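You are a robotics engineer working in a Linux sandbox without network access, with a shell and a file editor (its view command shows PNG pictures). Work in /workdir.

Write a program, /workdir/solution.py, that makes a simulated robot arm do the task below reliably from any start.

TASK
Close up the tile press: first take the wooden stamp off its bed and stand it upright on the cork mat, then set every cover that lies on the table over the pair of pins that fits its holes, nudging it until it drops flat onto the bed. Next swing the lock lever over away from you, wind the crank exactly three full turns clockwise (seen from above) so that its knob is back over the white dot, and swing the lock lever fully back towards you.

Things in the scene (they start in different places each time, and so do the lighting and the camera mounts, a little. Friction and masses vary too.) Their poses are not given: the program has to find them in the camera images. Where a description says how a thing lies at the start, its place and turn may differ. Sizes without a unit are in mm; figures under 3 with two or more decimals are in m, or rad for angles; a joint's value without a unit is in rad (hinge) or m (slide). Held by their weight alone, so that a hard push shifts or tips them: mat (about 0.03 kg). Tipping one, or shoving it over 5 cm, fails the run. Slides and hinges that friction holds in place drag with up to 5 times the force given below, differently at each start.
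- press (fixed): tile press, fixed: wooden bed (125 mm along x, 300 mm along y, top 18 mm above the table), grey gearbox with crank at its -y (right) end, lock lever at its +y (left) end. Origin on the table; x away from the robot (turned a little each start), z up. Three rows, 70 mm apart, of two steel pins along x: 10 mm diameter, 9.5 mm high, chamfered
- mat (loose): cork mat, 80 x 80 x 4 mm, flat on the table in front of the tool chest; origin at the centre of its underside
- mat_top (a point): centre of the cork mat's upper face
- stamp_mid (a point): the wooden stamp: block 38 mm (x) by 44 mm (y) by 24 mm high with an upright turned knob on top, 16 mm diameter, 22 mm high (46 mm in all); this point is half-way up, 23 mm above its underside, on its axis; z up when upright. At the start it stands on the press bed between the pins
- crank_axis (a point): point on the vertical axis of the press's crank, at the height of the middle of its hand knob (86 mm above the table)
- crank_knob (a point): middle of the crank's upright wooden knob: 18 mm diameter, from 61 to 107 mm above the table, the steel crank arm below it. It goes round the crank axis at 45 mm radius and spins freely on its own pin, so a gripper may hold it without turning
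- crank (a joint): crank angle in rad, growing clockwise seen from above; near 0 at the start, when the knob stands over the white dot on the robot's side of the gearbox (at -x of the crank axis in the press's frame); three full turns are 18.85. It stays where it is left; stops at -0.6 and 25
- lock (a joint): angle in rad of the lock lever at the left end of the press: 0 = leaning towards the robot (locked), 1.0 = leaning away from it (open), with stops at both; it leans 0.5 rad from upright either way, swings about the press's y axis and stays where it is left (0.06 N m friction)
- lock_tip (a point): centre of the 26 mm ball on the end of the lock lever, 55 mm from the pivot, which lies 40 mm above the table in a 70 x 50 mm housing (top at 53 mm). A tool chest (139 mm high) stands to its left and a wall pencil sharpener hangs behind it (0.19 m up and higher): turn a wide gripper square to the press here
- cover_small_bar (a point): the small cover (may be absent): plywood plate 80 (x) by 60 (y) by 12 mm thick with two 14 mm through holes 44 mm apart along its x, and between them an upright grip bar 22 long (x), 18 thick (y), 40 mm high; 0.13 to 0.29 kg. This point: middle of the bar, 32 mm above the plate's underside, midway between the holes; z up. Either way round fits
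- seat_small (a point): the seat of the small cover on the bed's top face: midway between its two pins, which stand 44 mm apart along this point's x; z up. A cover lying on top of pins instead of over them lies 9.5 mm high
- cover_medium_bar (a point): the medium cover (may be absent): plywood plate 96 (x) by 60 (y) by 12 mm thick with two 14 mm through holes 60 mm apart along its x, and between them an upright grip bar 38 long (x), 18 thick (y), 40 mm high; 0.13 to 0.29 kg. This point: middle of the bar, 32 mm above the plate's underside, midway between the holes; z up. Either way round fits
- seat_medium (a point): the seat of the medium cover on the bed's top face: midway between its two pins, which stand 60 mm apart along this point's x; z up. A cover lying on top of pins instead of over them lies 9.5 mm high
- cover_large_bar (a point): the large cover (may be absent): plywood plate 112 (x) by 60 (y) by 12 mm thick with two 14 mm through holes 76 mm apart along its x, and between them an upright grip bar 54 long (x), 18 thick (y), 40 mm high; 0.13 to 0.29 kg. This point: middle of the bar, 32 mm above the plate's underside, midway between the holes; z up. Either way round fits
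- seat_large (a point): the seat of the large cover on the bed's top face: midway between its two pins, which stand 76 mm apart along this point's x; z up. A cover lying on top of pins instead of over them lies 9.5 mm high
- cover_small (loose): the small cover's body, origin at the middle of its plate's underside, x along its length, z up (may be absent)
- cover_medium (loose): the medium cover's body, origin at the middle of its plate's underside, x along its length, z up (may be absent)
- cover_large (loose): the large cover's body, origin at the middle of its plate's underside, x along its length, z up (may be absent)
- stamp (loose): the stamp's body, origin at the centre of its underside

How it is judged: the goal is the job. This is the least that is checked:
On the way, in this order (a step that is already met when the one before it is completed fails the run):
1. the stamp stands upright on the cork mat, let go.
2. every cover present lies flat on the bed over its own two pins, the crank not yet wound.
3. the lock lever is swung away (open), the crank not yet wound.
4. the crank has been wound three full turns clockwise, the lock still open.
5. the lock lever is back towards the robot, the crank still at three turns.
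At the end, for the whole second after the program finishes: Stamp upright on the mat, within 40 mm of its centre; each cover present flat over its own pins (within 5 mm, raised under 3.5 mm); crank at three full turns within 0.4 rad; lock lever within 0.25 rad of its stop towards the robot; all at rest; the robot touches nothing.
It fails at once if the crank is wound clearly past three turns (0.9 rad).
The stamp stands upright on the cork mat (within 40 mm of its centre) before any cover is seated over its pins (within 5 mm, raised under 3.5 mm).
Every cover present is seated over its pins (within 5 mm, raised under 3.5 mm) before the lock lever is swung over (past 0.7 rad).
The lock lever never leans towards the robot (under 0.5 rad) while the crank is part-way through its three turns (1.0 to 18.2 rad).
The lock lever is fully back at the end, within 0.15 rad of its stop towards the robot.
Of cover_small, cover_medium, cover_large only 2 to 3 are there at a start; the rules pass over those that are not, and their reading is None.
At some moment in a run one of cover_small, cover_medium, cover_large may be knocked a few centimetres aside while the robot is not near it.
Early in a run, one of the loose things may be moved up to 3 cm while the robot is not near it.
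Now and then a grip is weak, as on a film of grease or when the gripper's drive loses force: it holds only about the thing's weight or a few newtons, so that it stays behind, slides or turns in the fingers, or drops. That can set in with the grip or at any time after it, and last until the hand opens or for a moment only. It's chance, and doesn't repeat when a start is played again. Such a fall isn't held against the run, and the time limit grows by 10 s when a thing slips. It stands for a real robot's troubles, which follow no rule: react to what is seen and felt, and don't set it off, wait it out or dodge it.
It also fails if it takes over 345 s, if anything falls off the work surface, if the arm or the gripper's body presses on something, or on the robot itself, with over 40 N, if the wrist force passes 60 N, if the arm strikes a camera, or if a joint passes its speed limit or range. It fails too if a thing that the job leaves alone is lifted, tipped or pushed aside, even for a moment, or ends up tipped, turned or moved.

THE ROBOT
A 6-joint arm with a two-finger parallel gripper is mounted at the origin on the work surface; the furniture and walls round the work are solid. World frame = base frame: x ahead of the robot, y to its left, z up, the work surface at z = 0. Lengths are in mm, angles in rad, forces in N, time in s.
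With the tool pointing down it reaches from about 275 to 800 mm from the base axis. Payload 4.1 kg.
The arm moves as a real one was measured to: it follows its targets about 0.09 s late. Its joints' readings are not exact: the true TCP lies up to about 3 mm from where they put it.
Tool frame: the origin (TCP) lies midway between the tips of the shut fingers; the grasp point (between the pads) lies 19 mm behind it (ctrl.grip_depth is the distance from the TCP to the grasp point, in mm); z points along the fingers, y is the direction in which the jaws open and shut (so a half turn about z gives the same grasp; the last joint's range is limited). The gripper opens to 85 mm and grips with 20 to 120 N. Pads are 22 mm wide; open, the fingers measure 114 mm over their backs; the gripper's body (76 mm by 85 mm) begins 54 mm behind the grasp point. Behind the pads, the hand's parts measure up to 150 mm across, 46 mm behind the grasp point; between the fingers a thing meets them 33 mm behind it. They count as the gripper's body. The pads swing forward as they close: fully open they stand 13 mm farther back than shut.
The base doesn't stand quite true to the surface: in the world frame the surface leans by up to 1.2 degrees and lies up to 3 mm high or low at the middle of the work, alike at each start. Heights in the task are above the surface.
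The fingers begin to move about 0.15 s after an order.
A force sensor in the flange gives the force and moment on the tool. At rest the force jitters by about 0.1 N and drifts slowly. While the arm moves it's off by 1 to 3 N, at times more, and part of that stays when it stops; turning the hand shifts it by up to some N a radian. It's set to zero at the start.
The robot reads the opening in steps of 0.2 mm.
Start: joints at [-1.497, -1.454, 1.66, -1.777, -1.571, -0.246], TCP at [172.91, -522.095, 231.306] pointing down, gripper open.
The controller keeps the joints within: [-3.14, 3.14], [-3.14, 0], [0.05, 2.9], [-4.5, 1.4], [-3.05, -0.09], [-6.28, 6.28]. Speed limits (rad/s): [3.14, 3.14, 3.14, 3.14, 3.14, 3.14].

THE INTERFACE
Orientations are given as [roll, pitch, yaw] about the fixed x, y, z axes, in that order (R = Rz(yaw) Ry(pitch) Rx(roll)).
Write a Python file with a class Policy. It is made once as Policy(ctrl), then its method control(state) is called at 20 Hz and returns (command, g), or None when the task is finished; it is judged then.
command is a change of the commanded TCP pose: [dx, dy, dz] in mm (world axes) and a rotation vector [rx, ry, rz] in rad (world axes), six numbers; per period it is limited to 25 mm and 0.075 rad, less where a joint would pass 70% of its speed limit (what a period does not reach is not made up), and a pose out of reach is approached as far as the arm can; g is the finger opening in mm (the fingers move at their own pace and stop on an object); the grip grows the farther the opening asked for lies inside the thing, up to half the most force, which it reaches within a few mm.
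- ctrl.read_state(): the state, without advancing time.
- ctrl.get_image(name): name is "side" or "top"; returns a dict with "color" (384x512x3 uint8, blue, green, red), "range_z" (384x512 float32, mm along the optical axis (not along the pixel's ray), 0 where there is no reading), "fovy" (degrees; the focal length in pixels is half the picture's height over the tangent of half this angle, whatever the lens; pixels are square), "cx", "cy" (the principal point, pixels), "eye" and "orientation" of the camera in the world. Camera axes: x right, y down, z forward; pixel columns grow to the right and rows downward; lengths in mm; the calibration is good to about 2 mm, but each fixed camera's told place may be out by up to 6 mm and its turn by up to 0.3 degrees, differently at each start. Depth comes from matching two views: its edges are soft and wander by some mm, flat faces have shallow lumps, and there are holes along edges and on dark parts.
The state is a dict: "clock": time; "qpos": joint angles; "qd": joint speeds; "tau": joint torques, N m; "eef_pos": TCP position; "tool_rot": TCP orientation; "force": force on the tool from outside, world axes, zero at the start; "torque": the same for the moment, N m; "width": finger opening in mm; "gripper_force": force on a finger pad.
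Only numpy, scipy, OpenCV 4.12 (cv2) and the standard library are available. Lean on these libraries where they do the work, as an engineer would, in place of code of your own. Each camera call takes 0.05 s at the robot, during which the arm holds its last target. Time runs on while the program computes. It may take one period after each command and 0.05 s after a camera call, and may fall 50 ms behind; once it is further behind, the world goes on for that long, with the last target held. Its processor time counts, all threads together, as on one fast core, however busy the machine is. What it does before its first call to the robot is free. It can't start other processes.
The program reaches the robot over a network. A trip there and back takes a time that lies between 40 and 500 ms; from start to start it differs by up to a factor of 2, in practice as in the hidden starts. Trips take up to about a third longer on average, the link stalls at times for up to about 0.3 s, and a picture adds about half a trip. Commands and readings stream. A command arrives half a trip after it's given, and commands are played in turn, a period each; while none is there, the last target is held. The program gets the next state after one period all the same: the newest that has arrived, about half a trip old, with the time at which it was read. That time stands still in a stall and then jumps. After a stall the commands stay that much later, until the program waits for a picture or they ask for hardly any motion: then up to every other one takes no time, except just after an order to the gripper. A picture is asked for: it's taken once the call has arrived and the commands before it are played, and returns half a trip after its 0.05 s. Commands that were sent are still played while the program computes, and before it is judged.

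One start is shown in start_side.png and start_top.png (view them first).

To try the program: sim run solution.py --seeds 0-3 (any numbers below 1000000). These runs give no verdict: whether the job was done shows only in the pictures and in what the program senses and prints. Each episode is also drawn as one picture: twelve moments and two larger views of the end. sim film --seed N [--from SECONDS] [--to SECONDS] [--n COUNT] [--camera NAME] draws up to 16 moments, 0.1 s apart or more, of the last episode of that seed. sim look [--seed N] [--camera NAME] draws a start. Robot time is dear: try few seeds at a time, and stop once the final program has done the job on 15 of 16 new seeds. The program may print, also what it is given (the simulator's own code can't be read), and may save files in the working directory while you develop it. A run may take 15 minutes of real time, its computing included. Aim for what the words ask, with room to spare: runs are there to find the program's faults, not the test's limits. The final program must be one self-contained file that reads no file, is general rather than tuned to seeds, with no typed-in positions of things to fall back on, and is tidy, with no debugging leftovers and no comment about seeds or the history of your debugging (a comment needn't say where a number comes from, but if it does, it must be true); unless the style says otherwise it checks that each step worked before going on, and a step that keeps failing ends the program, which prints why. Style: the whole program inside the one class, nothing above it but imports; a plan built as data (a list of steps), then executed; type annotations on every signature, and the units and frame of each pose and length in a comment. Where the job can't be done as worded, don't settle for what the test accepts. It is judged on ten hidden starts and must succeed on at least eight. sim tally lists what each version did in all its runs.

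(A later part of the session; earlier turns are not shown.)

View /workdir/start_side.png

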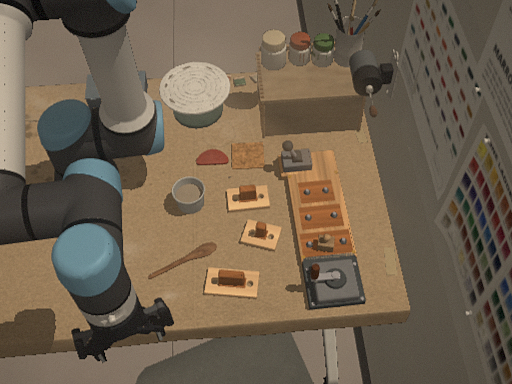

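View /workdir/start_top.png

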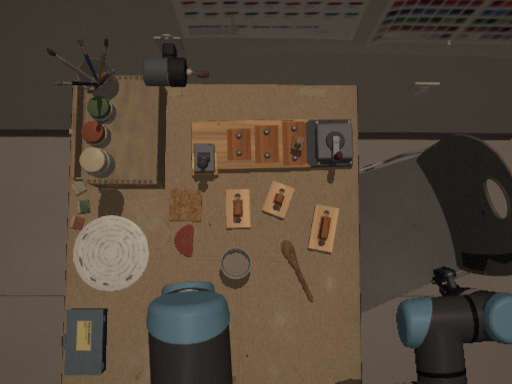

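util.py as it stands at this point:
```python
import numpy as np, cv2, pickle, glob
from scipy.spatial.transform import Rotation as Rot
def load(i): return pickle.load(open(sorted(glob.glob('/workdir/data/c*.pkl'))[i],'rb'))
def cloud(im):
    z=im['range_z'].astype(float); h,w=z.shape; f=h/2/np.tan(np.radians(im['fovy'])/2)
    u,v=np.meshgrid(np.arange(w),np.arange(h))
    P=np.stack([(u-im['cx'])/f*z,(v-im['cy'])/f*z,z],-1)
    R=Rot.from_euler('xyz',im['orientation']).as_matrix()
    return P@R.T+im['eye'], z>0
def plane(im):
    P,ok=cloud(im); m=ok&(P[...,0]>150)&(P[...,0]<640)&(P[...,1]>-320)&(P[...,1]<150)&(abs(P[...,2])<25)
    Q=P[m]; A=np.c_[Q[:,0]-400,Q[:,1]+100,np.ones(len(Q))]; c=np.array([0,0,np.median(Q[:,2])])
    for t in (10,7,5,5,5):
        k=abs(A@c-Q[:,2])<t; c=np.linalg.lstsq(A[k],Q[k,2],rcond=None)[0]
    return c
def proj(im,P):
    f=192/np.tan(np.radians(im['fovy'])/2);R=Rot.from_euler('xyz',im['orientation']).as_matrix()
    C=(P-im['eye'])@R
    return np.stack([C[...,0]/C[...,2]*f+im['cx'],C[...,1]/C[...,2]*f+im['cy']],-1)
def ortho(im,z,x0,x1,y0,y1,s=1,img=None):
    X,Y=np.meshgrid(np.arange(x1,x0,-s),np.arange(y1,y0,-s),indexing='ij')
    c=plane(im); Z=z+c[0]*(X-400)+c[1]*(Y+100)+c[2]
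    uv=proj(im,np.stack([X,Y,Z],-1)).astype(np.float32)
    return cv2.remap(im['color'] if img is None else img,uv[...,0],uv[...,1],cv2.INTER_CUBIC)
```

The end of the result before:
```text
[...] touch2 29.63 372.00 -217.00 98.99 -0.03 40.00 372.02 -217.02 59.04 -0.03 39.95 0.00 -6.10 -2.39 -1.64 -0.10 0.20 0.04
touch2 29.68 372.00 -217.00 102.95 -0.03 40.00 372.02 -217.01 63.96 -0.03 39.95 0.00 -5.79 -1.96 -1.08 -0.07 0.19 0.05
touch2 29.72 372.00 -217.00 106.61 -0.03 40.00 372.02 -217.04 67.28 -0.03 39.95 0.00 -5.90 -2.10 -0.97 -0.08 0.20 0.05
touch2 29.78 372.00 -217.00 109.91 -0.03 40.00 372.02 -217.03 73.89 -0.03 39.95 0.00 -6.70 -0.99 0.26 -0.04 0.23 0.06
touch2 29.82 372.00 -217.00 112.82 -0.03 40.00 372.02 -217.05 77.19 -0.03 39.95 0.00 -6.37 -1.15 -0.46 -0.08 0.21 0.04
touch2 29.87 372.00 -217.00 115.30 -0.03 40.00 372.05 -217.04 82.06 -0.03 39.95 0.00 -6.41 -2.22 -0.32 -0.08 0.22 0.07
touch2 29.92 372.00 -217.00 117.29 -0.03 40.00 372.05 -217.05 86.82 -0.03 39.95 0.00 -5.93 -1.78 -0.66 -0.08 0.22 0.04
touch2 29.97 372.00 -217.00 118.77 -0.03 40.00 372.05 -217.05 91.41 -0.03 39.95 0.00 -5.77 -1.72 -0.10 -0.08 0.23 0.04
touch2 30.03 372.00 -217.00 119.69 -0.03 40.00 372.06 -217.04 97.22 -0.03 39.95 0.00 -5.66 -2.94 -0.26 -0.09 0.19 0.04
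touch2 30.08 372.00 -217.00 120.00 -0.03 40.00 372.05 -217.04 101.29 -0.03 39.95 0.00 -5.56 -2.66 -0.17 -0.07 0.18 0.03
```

```bash
cd /workdir; cat > v4.py <<'E'
from util import *
out=[]
for i in (1,13):
  d=load(i)
  H=np.full((330,330),-20.)
  for n in('top0','side0','top1','side1'):
    P,ok=cloud(d[n]); Q=P[ok]; r=((850-Q[:,0])/2).astype(int); c=((260-Q[:,1])/2).astype(int); k=(r>=0)&(r<330)&(c>=0)&(c<330)
    np.maximum.at(H,(r[k],c[k]),Q[k,2])
    m=(Q[:,2]>170)&(Q[:,2]<330)&(Q[:,0]>560)&(Q[:,0]<740)&(Q[:,1]>-100)&(Q[:,1]<200)
    for y in range(-20,160,20):
        s=m&(abs(Q[:,1]-y)<10)
        if s.sum()>5 and n[-1]=='0': print(i,n,y,np.percentile(Q[s,0],[2,98]).round(),np.percentile(Q[s,2],[2,98]).round())
    w=(Q[:,2]>150)&(Q[:,0]>650)&(Q[:,1]<-100); print('wall',np.percentile(Q[w,0],[1,50]))
  h=cv2.resize(cv2.applyColorMap(np.clip(H*255/280,0,255).astype(np.uint8),cv2.COLORMAP_TURBO),None,fx=3,fy=3,interpolation=0)
  for x in range(200,850,100): cv2.putText(h,str(x),(0,int((850-x)*1.5)),0,.5,(255,255,255)); cv2.line(h,(0,int((850-x)*1.5)),(990,int((850-x)*1.5)),(128,128,128))
  for y in range(-400,260,100): cv2.putText(h,str(y),(int((260-y)*1.5),15),0,.5,(255,255,255)); cv2.line(h,(int((260-y)*1.5),0),(int((260-y)*1.5),990),(128,128,128))
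  out.append(h)
cv2.imwrite('a.png',np.hstack(out))
h=[pickle.load(open(f,'rb')) for f in('h2.pkl','h3.pkl')]
rows=[]
for x in h:
    P,ok=cloud(x['side']); sl=np.s_[150:330,130:370]; hh=cv2.applyColorMap(np.clip((P[...,2]+15)*255/150,0,255).astype(np.uint8),cv2.COLORMAP_TURBO); hh[~ok]=0
    rows.append(cv2.resize(np.hstack([x['side']['color'][sl],hh[sl]]),None,fx=3.5,fy=3.5,interpolation=cv2.INTER_CUBIC))
cv2.imwrite('b.png',np.vstack(rows))
E
python3 v4.py
```

View /workdir/a.png

View /workdir/b.png

```text
1 top0 -20 [675. 732.] [173. 329.]
1 top0 0 [677. 730.] [174. 327.]
1 top0 20 [641. 730.] [175. 324.]
1 top0 40 [642. 725.] [195. 324.]
1 top0 60 [641. 724.] [232. 324.]
1 top0 80 [642. 729.] [185. 325.]
1 top0 100 [644. 730.] [177. 325.]
1 top0 120 [714. 731.] [173. 326.]
1 top0 140 [722. 731.] [173. 325.]
wall [711.78177495 720.71300629]
1 side0 -20 [710. 720.] [173. 328.]
1 side0 0 [666. 721.] [174. 328.]
1 side0 20 [630. 720.] [180. 315.]
1 side0 40 [629. 718.] [183. 316.]
1 side0 60 [626. 720.] [178. 326.]
1 side0 80 [626. 719.] [180. 326.]
1 side0 100 [629. 720.] [224. 326.]
1 side0 120 [634. 720.] [214. 328.]
1 side0 140 [709. 720.] [192. 326.]
wall [706.69407178 714.02169209]
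wall [710.93498075 720.45294662]
wall [706.15198691 713.69489658]
13 top0 -20 [672. 727.] [172. 328.]
13 top0 0 [675. 727.] [172. 328.]
13 top0 20 [642. 728.] [176. 325.]
13 top0 40 [641. 731.] [178. 324.]
13 top0 60 [639. 731.] [237. 323.]
13 top0 80 [636. 731.] [203. 327.]
13 top0 100 [638. 731.] [173. 327.]
13 top0 120 [682. 729.] [172. 327.]
13 top0 140 [724. 729.] [174. 328.]
wall [713.35137691 722.19340703]
13 side0 -20 [709. 721.] [173. 327.]
13 side0 0 [649. 719.] [176. 326.]
13 side0 20 [637. 718.] [176. 307.]
13 side0 40 [637. 717.] [182. 320.]
13 side0 60 [637. 722.] [176. 325.]
13 side0 80 [633. 723.] [236. 325.]
13 side0 100 [632. 724.] [226. 325.]
13 side0 120 [645. 724.] [215. 327.]
13 side0 140 [659. 724.] [195. 327.]
wall [705.30917698 714.65773753]
wall [715.31103669 722.18625574]
wall [705.63025874 714.39147771]
```

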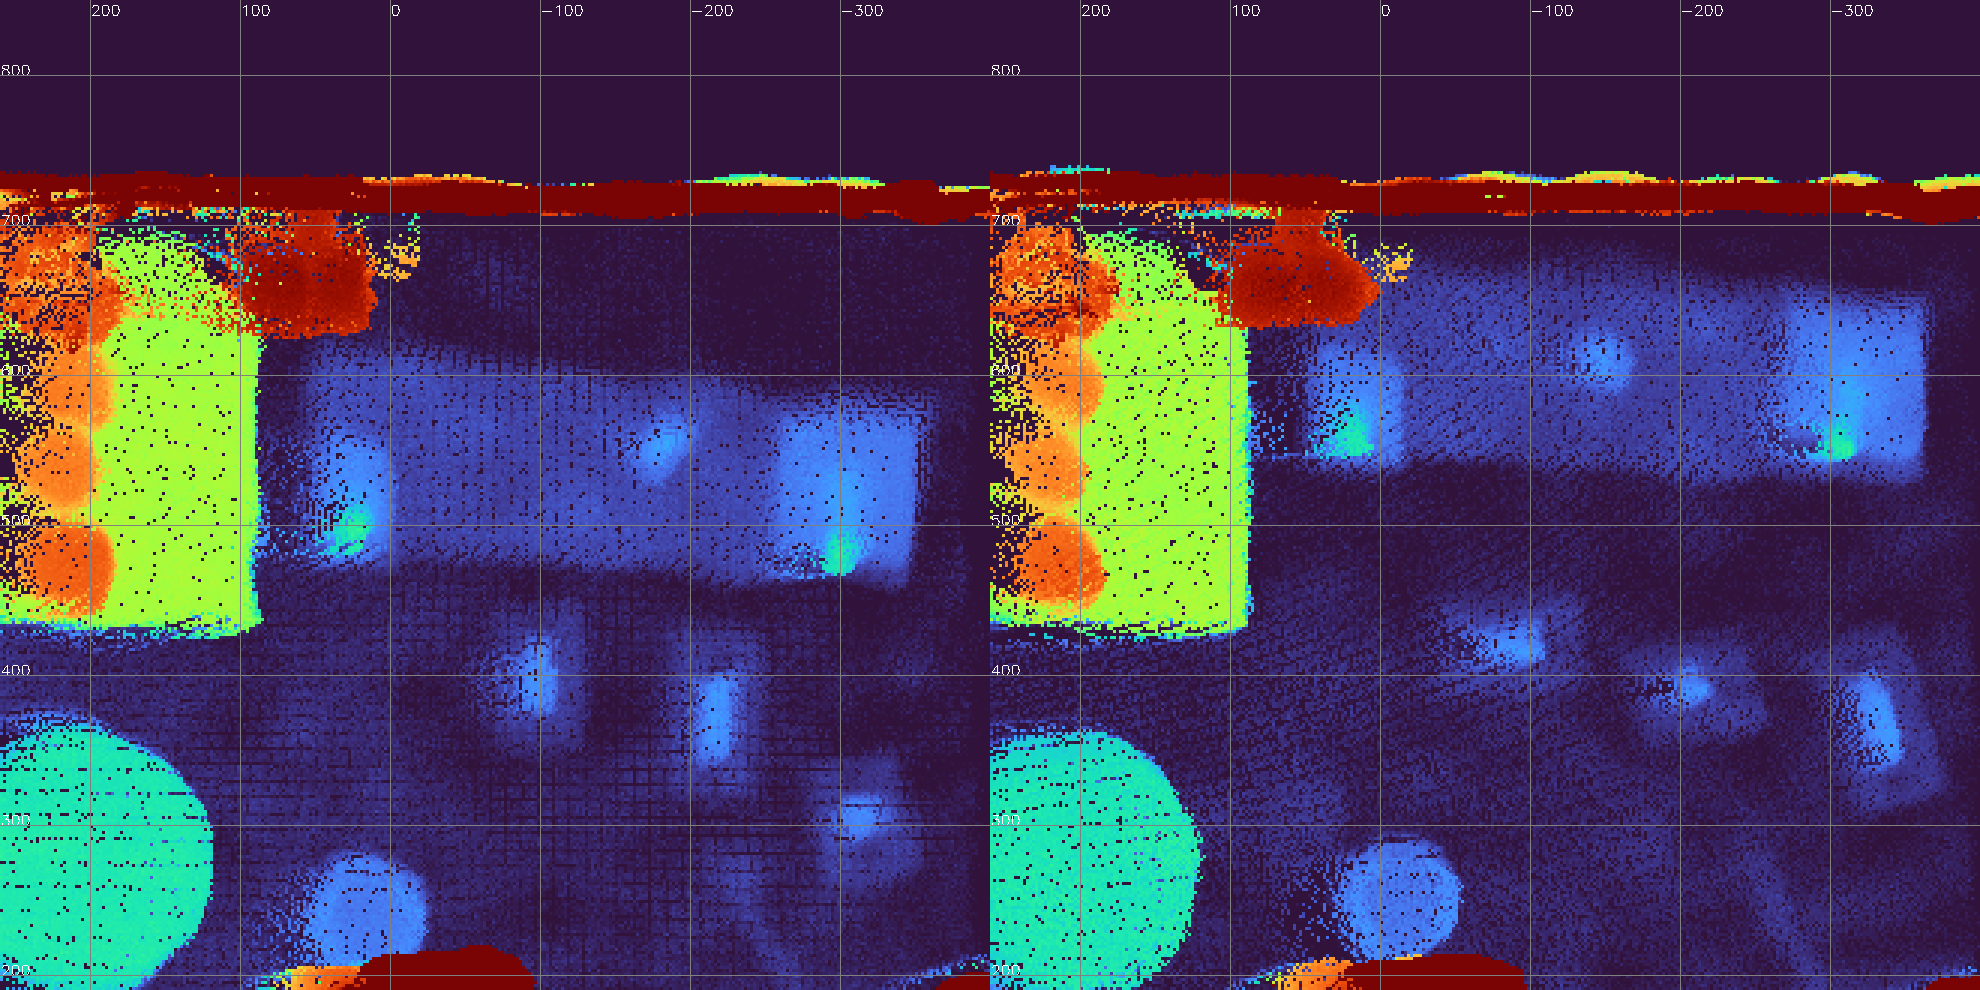

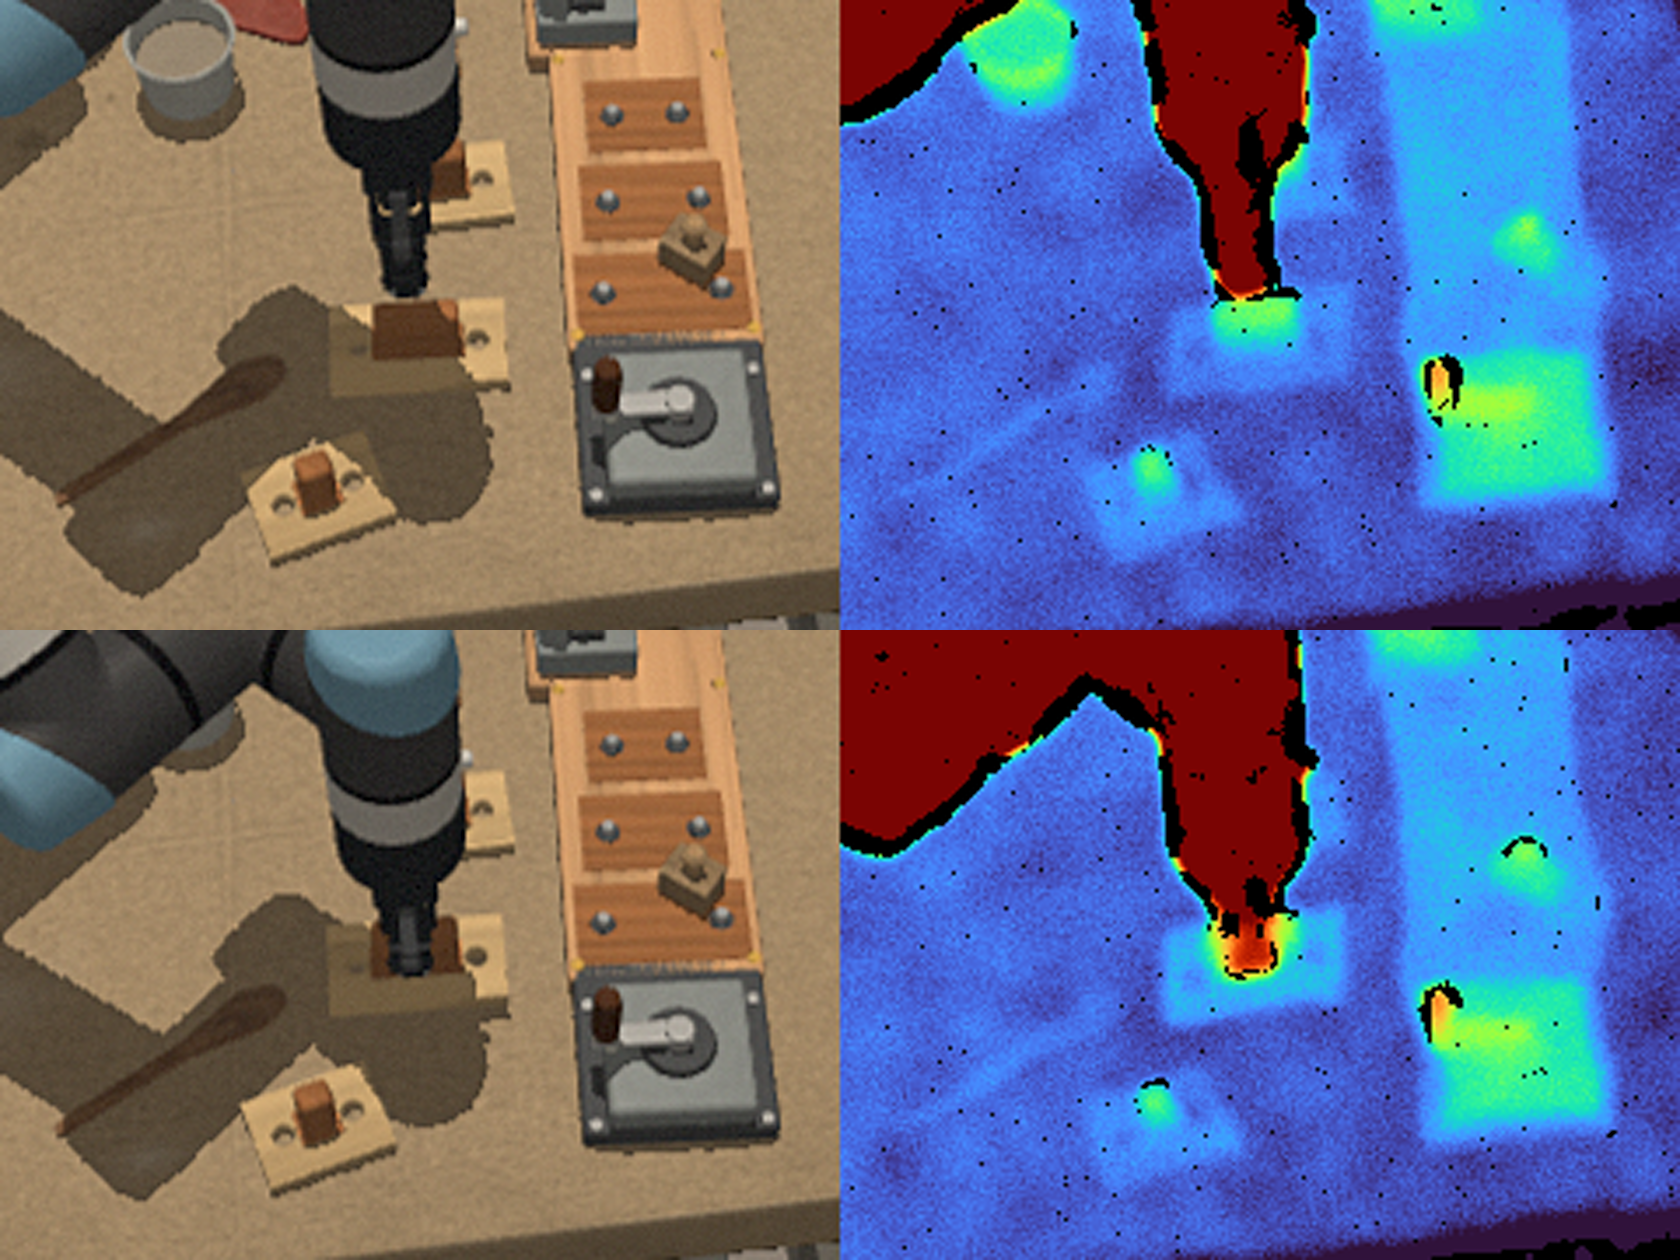

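```bash
cd /workdir; cat > per.py <<'E'
import itertools
from typing import Any

import cv2
import numpy as np
from scipy import ndimage
from scipy.spatial.transform import Rotation


class Policy:
    # ---- the parts (mm) ----
    BED_TOP = 18.0
    BED_HALF = (62.5, 150.0)
    PIN_HEIGHT, PIN_RADIUS = 9.5, 5.0
    PLATE_TOP, BAR_TOP, BAR_THICK = 12.0, 52.0, 18.0
    COVERS = {"small": (44.0, 70.0), "medium": (60.0, 0.0), "large": (76.0, -70.0)}
    def __init__(self, ctrl): self.ctrl=ctrl; self.planes={}
#PER
    def view(self, name: str, frames: int = 1) -> dict:
        """Average some pictures of one camera into a view.

        "xy" (mm, that camera's idea of the world frame) and "height" (mm above the table, NaN
        without a reading) are given per pixel; "tone" is brightness and two colour differences.
        """
        shots = [self.ctrl.get_image(name) for _ in range(frames)]
        shot = shots[0]
        ranges = np.stack([s["range_z"] for s in shots])
        count = (ranges > 0).sum(0)
        depth = np.where(count > 0, ranges.sum(0) / np.maximum(count, 1), np.nan)
        rows, cols = np.indices(depth.shape)
        focal = depth.shape[0] / 2 / np.tan(np.radians(shot["fovy"]) / 2)
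        turn = Rotation.from_euler("xyz", shot["orientation"]).as_matrix()
        rays = np.dstack([(cols - shot["cx"]) / focal, (rows - shot["cy"]) / focal, np.ones(depth.shape)])
        points = (rays * depth[..., None]) @ turn.T + shot["eye"]
        if name not in self.planes:
            self.planes[name] = self.fit_table(points[::2, ::2].reshape(-1, 3))
        plane = self.planes[name]
        height = points[..., 2] - points[..., :2] @ plane[:2] - plane[2]
        colour = np.mean([s["color"] for s in shots], axis=0, dtype=np.float32)
        blue, green, red = cv2.split(colour / np.median(colour[np.abs(height) < 5], axis=0))
        tone = cv2.merge([(blue + green + red) / 3, 3 * (red - green), 1.5 * (green - blue)])
        return {"xy": points[..., :2], "height": height, "tone": tone, "plane": plane, "turn": turn,
                "eye": shot["eye"], "focal": focal, "centre": np.array([shot["cx"], shot["cy"]])}

    @staticmethod
    def fit_table(points: np.ndarray) -> np.ndarray:
        """Plane (a, b, c) with z = a x + b y + c through the table's points (mm, world frame)."""
        points = points[np.abs(points[:, 2]) < 30]
        terms = np.column_stack([points[:, :2], np.ones(len(points))])
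        plane = np.array([0.0, 0.0, np.median(points[:, 2])])
        for band in (12.0, 8.0, 6.0, 5.0, 5.0):
            near = np.abs(terms @ plane - points[:, 2]) < band
            plane = np.linalg.lstsq(terms[near], points[near, 2], rcond=None)[0]
        return plane

    @staticmethod
    def sample(view: dict, layer: np.ndarray, xy: np.ndarray, height: Any) -> np.ndarray:
        """Values of an image layer at a 2-D array of points (xy mm as seen, height mm above the table)."""
        z = xy @ view["plane"][:2] + view["plane"][2] + height
        local = (np.dstack([xy, z]) - view["eye"]) @ view["turn"]
        pixels = local[..., :2] / local[..., 2:] * view["focal"] + view["centre"]
        return cv2.remap(layer, pixels.astype(np.float32), None, cv2.INTER_LINEAR)

    @staticmethod
    def turned(xy: Any, yaw: float) -> np.ndarray:
        """Points (mm) turned by yaw (rad) about z."""
        cos, sin = np.cos(yaw), np.sin(yaw)
        return np.asarray(xy, float) @ np.array([[cos, sin], [-sin, cos]])

    @staticmethod
    def box_edges(length: float, width: float, height: float, y: float = 0.0) -> np.ndarray:
        """A level rectangle as short edge pieces of four (x, y, height, normal x, normal y), mm, own frame."""
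        pieces = []
        for normal, reach, span in (((1, 0), length, width), ((-1, 0), length, width),
                                    ((0, 1), width, length), ((0, -1), width, length)):
            along = np.linspace(2 - span / 2, span / 2 - 2, 4 * max(1, round(span / 18)))
            xy = np.multiply(normal, reach / 2) + np.outer(along, normal[::-1]) + (0, y)
            pieces.append(np.column_stack([xy, np.tile((height, *normal), (len(along), 1))]))
        return np.vstack(pieces).reshape(-1, 4, 5)

    @staticmethod
    def ring_edges(radius: float, height: float, x: float = 0.0, y: float = 0.0) -> np.ndarray:
        """A level circle as edge pieces, laid out as in box_edges."""
        angles = np.linspace(0, 2 * np.pi, 4 * max(3, round(radius / 3)), endpoint=False)
        normals = np.column_stack([np.cos(angles), np.sin(angles)])
        return np.column_stack([normals * radius + (x, y), np.full(len(angles), height), normals]).reshape(-1, 4, 5)

    def edge_scores(self, view: dict, edges: np.ndarray, poses: np.ndarray, gap: float) -> np.ndarray:
        """Contrast across the edges, gap mm to either side, for each pose (x, y mm as seen, yaw rad)."""
        flat = edges.reshape(-1, 5)
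        spin = np.exp(1j * poses[:, 2:])
        origin = poses[:, :1] + 1j * poses[:, 1:2]
        sides = []
        for offset in (gap, -gap):
            local = flat[:, :2] + offset * flat[:, 3:]
            placed = origin + spin * (local[:, 0] + 1j * local[:, 1])
            sides.append(self.sample(view, view["tone"], np.dstack([placed.real, placed.imag]), flat[:, 2]))
        steps = (sides[0] - sides[1]).reshape(len(poses), -1, 4, 3).mean(2)
        return np.sqrt(np.linalg.norm(steps, axis=2)).mean(1)

    def fit_edges(self, view: dict, edges: np.ndarray, guess: Any, reach: float, swing: float) -> tuple:
        """Best pose (x, y mm as seen, yaw rad) within reach (mm) and swing (rad) of a guess, and its score."""
        pose, step = np.array(guess, float), 3.0
        radius = np.hypot(edges[..., 0], edges[..., 1]).max()
        for gap in (3.0, 2.0, 2.0, 2.0):
            slides = np.linspace(-reach, reach, 2 * round(reach / step) + 1)
            turns = np.linspace(-swing, swing, 2 * round(swing * radius / step / 1.5) + 1)
            poses = pose + np.stack(np.meshgrid(slides, slides, turns), -1).reshape(-1, 3)
            scores = self.edge_scores(view, edges, poses, gap)
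            pose = poses[scores.argmax()]
            reach, swing, step = step, min(swing, 1.5 * step / radius), step / 2.2
        return pose, float(scores.max())

    def plan_view(self, view: dict, layer: np.ndarray, height: float) -> tuple:
        """A layer resampled on a 2 mm grid over the arm's reach, and the grid (mm as seen)."""
        grid = np.stack(np.meshgrid(np.arange(200, 800, 2.0), np.arange(-450, 300, 2.0), indexing="ij"), -1)
        return self.sample(view, layer, grid, height), grid

    def pins(self) -> np.ndarray:
        """The six pins (mm, press frame)."""
        return np.array([(side * pitch / 2, y) for pitch, y in self.COVERS.values() for side in (-1, 1)])

    def find_press(self, view: dict) -> np.ndarray:
        """Pose of the press frame (x, y mm as seen, yaw rad), from the steel pins on the brown seats."""
        tone, grid = self.plan_view(view, view["tone"], self.BED_TOP + 4)
        red = (tone[..., 1] + tone[..., 2]) / (tone[..., 0] + 0.2)
        spots = cv2.GaussianBlur(red, (0, 0), 5) - cv2.GaussianBlur(red, (0, 0), 1.5)
        peak = spots == ndimage.maximum_filter(spots, 9)
        peaks = grid[peak][np.argsort(-spots[peak])[:30]]
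        pins, best, pose = self.pins(), 0.0, None
        for (near, far), (pitch, y) in itertools.product(itertools.permutations(peaks, 2), self.COVERS.values()):
            span = far - near
            if abs(np.hypot(*span) - pitch) < 4 and span[0] > abs(span[1]):
                yaw = np.arctan2(span[1], span[0])
                origin = (near + far) / 2 - self.turned((0, y), yaw)
                misses = np.linalg.norm((origin + self.turned(pins, yaw))[:, None] - peaks, axis=2).min(1)
                score = np.exp(-(misses / 8) ** 2).sum()
                if score > best:
                    best, pose = score, (*origin, yaw)
        if best < 3.5:
            raise RuntimeError("the press's pins are not to be seen")
        seats = [self.box_edges(pitch + 36, 60, self.BED_TOP, y) for pitch, y in self.COVERS.values()]
        return self.fit_edges(view, np.vstack(seats), pose, 6, 0.06)[0]

    def outline(self, name: str, base: float) -> np.ndarray:
        """Edges of the stamp or of a cover whose underside is base mm above the table."""
        if name == "stamp":
            return np.vstack([self.box_edges(38, 44, base + 24), self.ring_edges(8, base + 43)])
        pitch = self.COVERS[name][0]
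        holes = [self.ring_edges(7, base + self.PLATE_TOP, side * pitch / 2) for side in (-1, 1)]
        return np.vstack([self.box_edges(pitch + 36, 60, base + self.PLATE_TOP),
                          self.box_edges(pitch - 22, self.BAR_THICK, base + self.BAR_TOP), *holes])
#END
E
cat > t1.py <<'E'
from util import *
import time
from per import Policy
class C:
    def __init__(s,d): s.d=d; s.k=0
    def get_image(s,n): s.k+=1; return s.d[n+str(s.k%2)]
acc=[];accs=[];accH=[]
for i in range(20):
    p=Policy(C(load(i))); t=time.process_time(); v=p.view('top',2); s=p.view('side',2); t1=time.process_time()
    a=p.find_press(v); b=p.find_press(s); t2=time.process_time()
    o=[]
    for w,q in((v,a),(s,b)):
        g=lambda x,y:(*(q[:2]+p.turned((x,y),q[2])),q[2])
        l=lambda r:p.turned(r[0][:2]-q[:2],-q[2]).round(1)
        o+= [l(p.fit_edges(w,p.box_edges(70,50,53),g(-28,160),9,0)),l(p.fit_edges(w,p.ring_edges(23,46),g(0,-168),9,0)),l(p.fit_edges(w,p.ring_edges(13,88),g(-54,160),9,0))]
    print(i,a.round(3),(b-a).round(3),*o,round(t1-t,2),round(t2-t1,2))
    G=np.stack(np.meshgrid(np.arange(90,-90,-.25),np.arange(215,-245,-.25),indexing='ij'),-1)
    for w,q,A,n in((v,a,acc,'top0'),(s,b,accs,'side0')):
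        A.append(p.sample(w,load(i)[n]['color'],q[:2]+p.turned(G,q[2]),18))
    accH.append(p.sample(v,v['height'].astype(np.float32),a[:2]+p.turned(G,a[2]),46))
H=np.nanmedian(accH,0); print(H[360,::20].round()); print(H[::20,(215+168)*4].round()); print(H[460,::20].round())
cv2.imwrite('a.png',np.vstack([np.mean(acc,0),np.mean(accs,0)]).astype(np.uint8))
E
OMP_NUM_THREADS=1 python3 t1.py
```

View /workdir/a.png

```text
0 [ 5.43372e+02 -1.38310e+02 -8.40000e-02] [-2.054e+00  4.920e-01  2.000e-03] [-38.1 154.9] [   0.2 -170.3] [-56.1 157.2] [-35.5 151.9] [   1.  -171.3] [-56.5 153.8] 0.17 0.06
1 [ 5.41339e+02 -1.35229e+02 -8.60000e-02] [-7.967e+00  7.290e-01  2.000e-03] [-37.7 154.3] [  -0.7 -169.3] [-56.4 156.1] [-35.9 146.2] [   0.6 -171.6] [-56.9 154.6] 0.08 0.06
2 [ 5.58025e+02 -1.47229e+02  9.00000e-02] [  5.628 -12.81    0.   ] [-37.8 154.6] [  -0.4 -168.7] [-57.  156.4] [-37.8 146.8] [  -0.4 -172.1] [-56.8 158.1] 0.05 0.06
3 [ 5.46530e+02 -1.31024e+02  1.60000e-02] [ 2.151e+00  7.140e-01 -1.000e-03] [-38.2 154.5] [   0.8 -169.5] [-65.1 163.9] [-37.3 158.3] [   0.3 -171.7] [-56.7 154.4] 0.05 0.06
4 [ 5.97682e+02 -1.43000e+02 -9.90000e-02] [-2.682 -2.5    0.005] [-39.4 153.5] [  -2.  -169.7] [-56.3 156.4] [-36.1 146.5] [  -0. -171.] [-55.5 155.7] 0.04 0.06
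5 [ 5.55841e+02 -1.35334e+02 -2.20000e-02] [ 3.69   1.81  -0.004] [-38.  153.4] [  -0.8 -169.5] [-58.9 156.2] [-36.6 145.8] [ 1.000e-01 -1.714e+02] [-58.7 153.9] 0.05 0.06
6 [ 5.45682e+02 -1.42318e+02 -8.80000e-02] [3.827 0.291 0.005] [-37.8 155.3] [  -0.6 -168.9] [-56.3 155.7] [-36.7 147.6] [   0.4 -172.5] [-57.9 156.2] 0.05 0.06
7 [ 5.59372e+02 -1.55182e+02  9.00000e-03] [-5.372e+00  2.310e+00 -4.000e-03] [-37.4 155.2] [  -1.2 -169.2] [-57.4 156.3] [-37.4 146.7] [   0.3 -171.8] [-57.  158.5] 0.05 0.07
8 [ 5.46000e+02 -1.42682e+02 -6.70000e-02] [ 9.628e+00 -1.280e-01  4.000e-03] [-37.8 154.2] [  -1.7 -169.9] [-60.2 162.6] [-36.2 146.8] [   0.2 -171.7] [-59.6 153.3] 0.05 0.06
9 [ 5.73372e+02 -1.61182e+02 -7.30000e-02] [-3.     4.682  0.006] [-38.8 154.4] [  -0.7 -169.2] [-56.8 156.5] [-36.1 146.7] [-1.000e-01 -1.718e+02] [-55.5 159.9] 0.04 0.06
10 [ 5.74321e+02 -1.52469e+02  5.70000e-02] [ 5.910e-01 -6.952e+00  1.000e-03] [-38.9 153.8] [  -0.4 -168.8] [-55.4 156.3] [-38.1 147.2] [  -0.3 -172.5] [-55.2 158.7] 0.04 0.06
11 [ 5.68310e+02 -1.51182e+02  5.20000e-02] [-1.3117e+01  2.5850e+00  1.0000e-02] [-38.5 154.2] [  -0.7 -168.3] [-59.1 156.3] [-37.2 146.6] [ 1.000e-01 -1.722e+02] [-58.  155.7] 0.04 0.05
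12 [ 5.4531e+02 -1.3769e+02 -6.9000e-02] [-6.532 -4.912  0.01 ] [-38.5 153.6] [  -0.7 -169.9] [-58.5 156. ] [-35.8 146.2] [   0.2 -171.7] [-58.5 154.1] 0.05 0.06
13 [ 6.09679e+02 -1.42097e+02 -4.80000e-02] [-10.361  -3.403   0.   ] [-38.6 154.7] [  -0.7 -169.5] [-57.7 157.1] [-37.  146.2] [   0.2 -171.7] [-57.1 154.7] 0.05 0.06
14 [ 5.57372e+02 -1.49318e+02  7.40000e-02] [ 9.660e-01 -8.584e+00  2.000e-03] [-38.3 154.4] [  -0.7 -168.6] [-59.5 156.4] [-37.3 146.7] [   0.  -171.8] [-60.  156.6] 0.05 0.06
15 [ 5.28481e+02 -1.53031e+02 -8.70000e-02] [-1.109 -1.651 -0.002] [-37.6 153.1] [  -0.6 -168.4] [-57.  155.9] [-34.7 146.7] [  -0.3 -172.2] [-57.5 156.3] 0.04 0.06
16 [ 5.34523e+02 -1.61024e+02 -3.10000e-02] [5.318e+00 1.820e-01 1.000e-03] [-38.  154.8] [  -0.3 -169.1] [-59.2 156.8] [-36.3 146.8] [   0.4 -172.1] [-59.2 156. ] 0.05 0.06
17 [ 5.54519e+02 -1.57707e+02 -2.70000e-02] [ 2.004e+00 -9.507e+00  5.000e-03] [-37.5 153.4] [  -0.7 -168.7] [-56.9 156.1] [-36.3 146.4] [  -0.6 -171.8] [-57.2 156.2] 0.05 0.06
18 [ 5.38191e+02 -1.48907e+02 -8.30000e-02] [-4.501e+00  9.700e-02  1.000e-03] [-38.  153.5] [  -1.  -169.6] [-59.7 156.1] [-35.6 146.7] [   0.3 -172.2] [-60. 155.] 0.04 0.06
19 [ 5.47162e+02 -1.49031e+02 -8.60000e-02] [-1.653e+00 -2.686e+00  2.000e-03] [-38.1 154.9] [  -1. -170.] [-60.4 156.8] [-36.  148.3] [ 1.000e-01 -1.732e+02] [-60.5 156.1] 0.05 0.07
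[  0.  -0.  -0.  -0.   0.   2.  12.  21.  27.  30.  30.  30.  28.  30.
  29.  29.  25.  20.  18.  17.  17.  16.  17.  17.  17.  18.  17.  17.
  17.  17.  17.  16.  17.  17.  18.  17.  17.  18.  17.  18.  17.  18.
  17.  17.  18.  18.  19.  20.  23.  27.  34.  38.  34.  32.  27.  21.
  21.  19.  18.  18.  18.  18.  17.  17.  17.  17.  19.  24.  33.  39.
  41.  41.  42.  45.  47.  49.  57.  58.  56.  52.  47.  45.  42.  40.
  38.  29.  13.   2.  -3.  -3.  -3. -21.]
[-1. -1. -1. -0. -1. -1.  1.  6. 15. 27. 36. 40. 41. 42. 45. 48. 53. 56.
 58. 57. 57. 56. 58. 61. 69. 78. 76. 67. 44. 26. 15.  9.  3. -1. -0. -1.]
[ -0.  -0.  -0.  -1.   0.   6.  17.  32.  42.  47.  49.  49.  48.  47.
  46.  42.  37.  26.  20.  16.  17.  17.  17.  17.  16.  17.  17.  17.
  19.  19.  19.  19.  17.  18.  16.  17.  18.  17.  18.  19.  17.  18.
  19.  20.  20.  19.  19.  18.  18.  19.  19.  19.  18.  18.  18.  17.
  19.  18.  18.  19.  19.  18.  19.  18.  17.  17.  19.  23.  33.  39.
  40.  41.  41.  41.  43.  47.  54.  64.  67.  64.  51.  43.  41.  40.
  38.  29.  17.   2.  -3.  -2.  -2. -17.]
```

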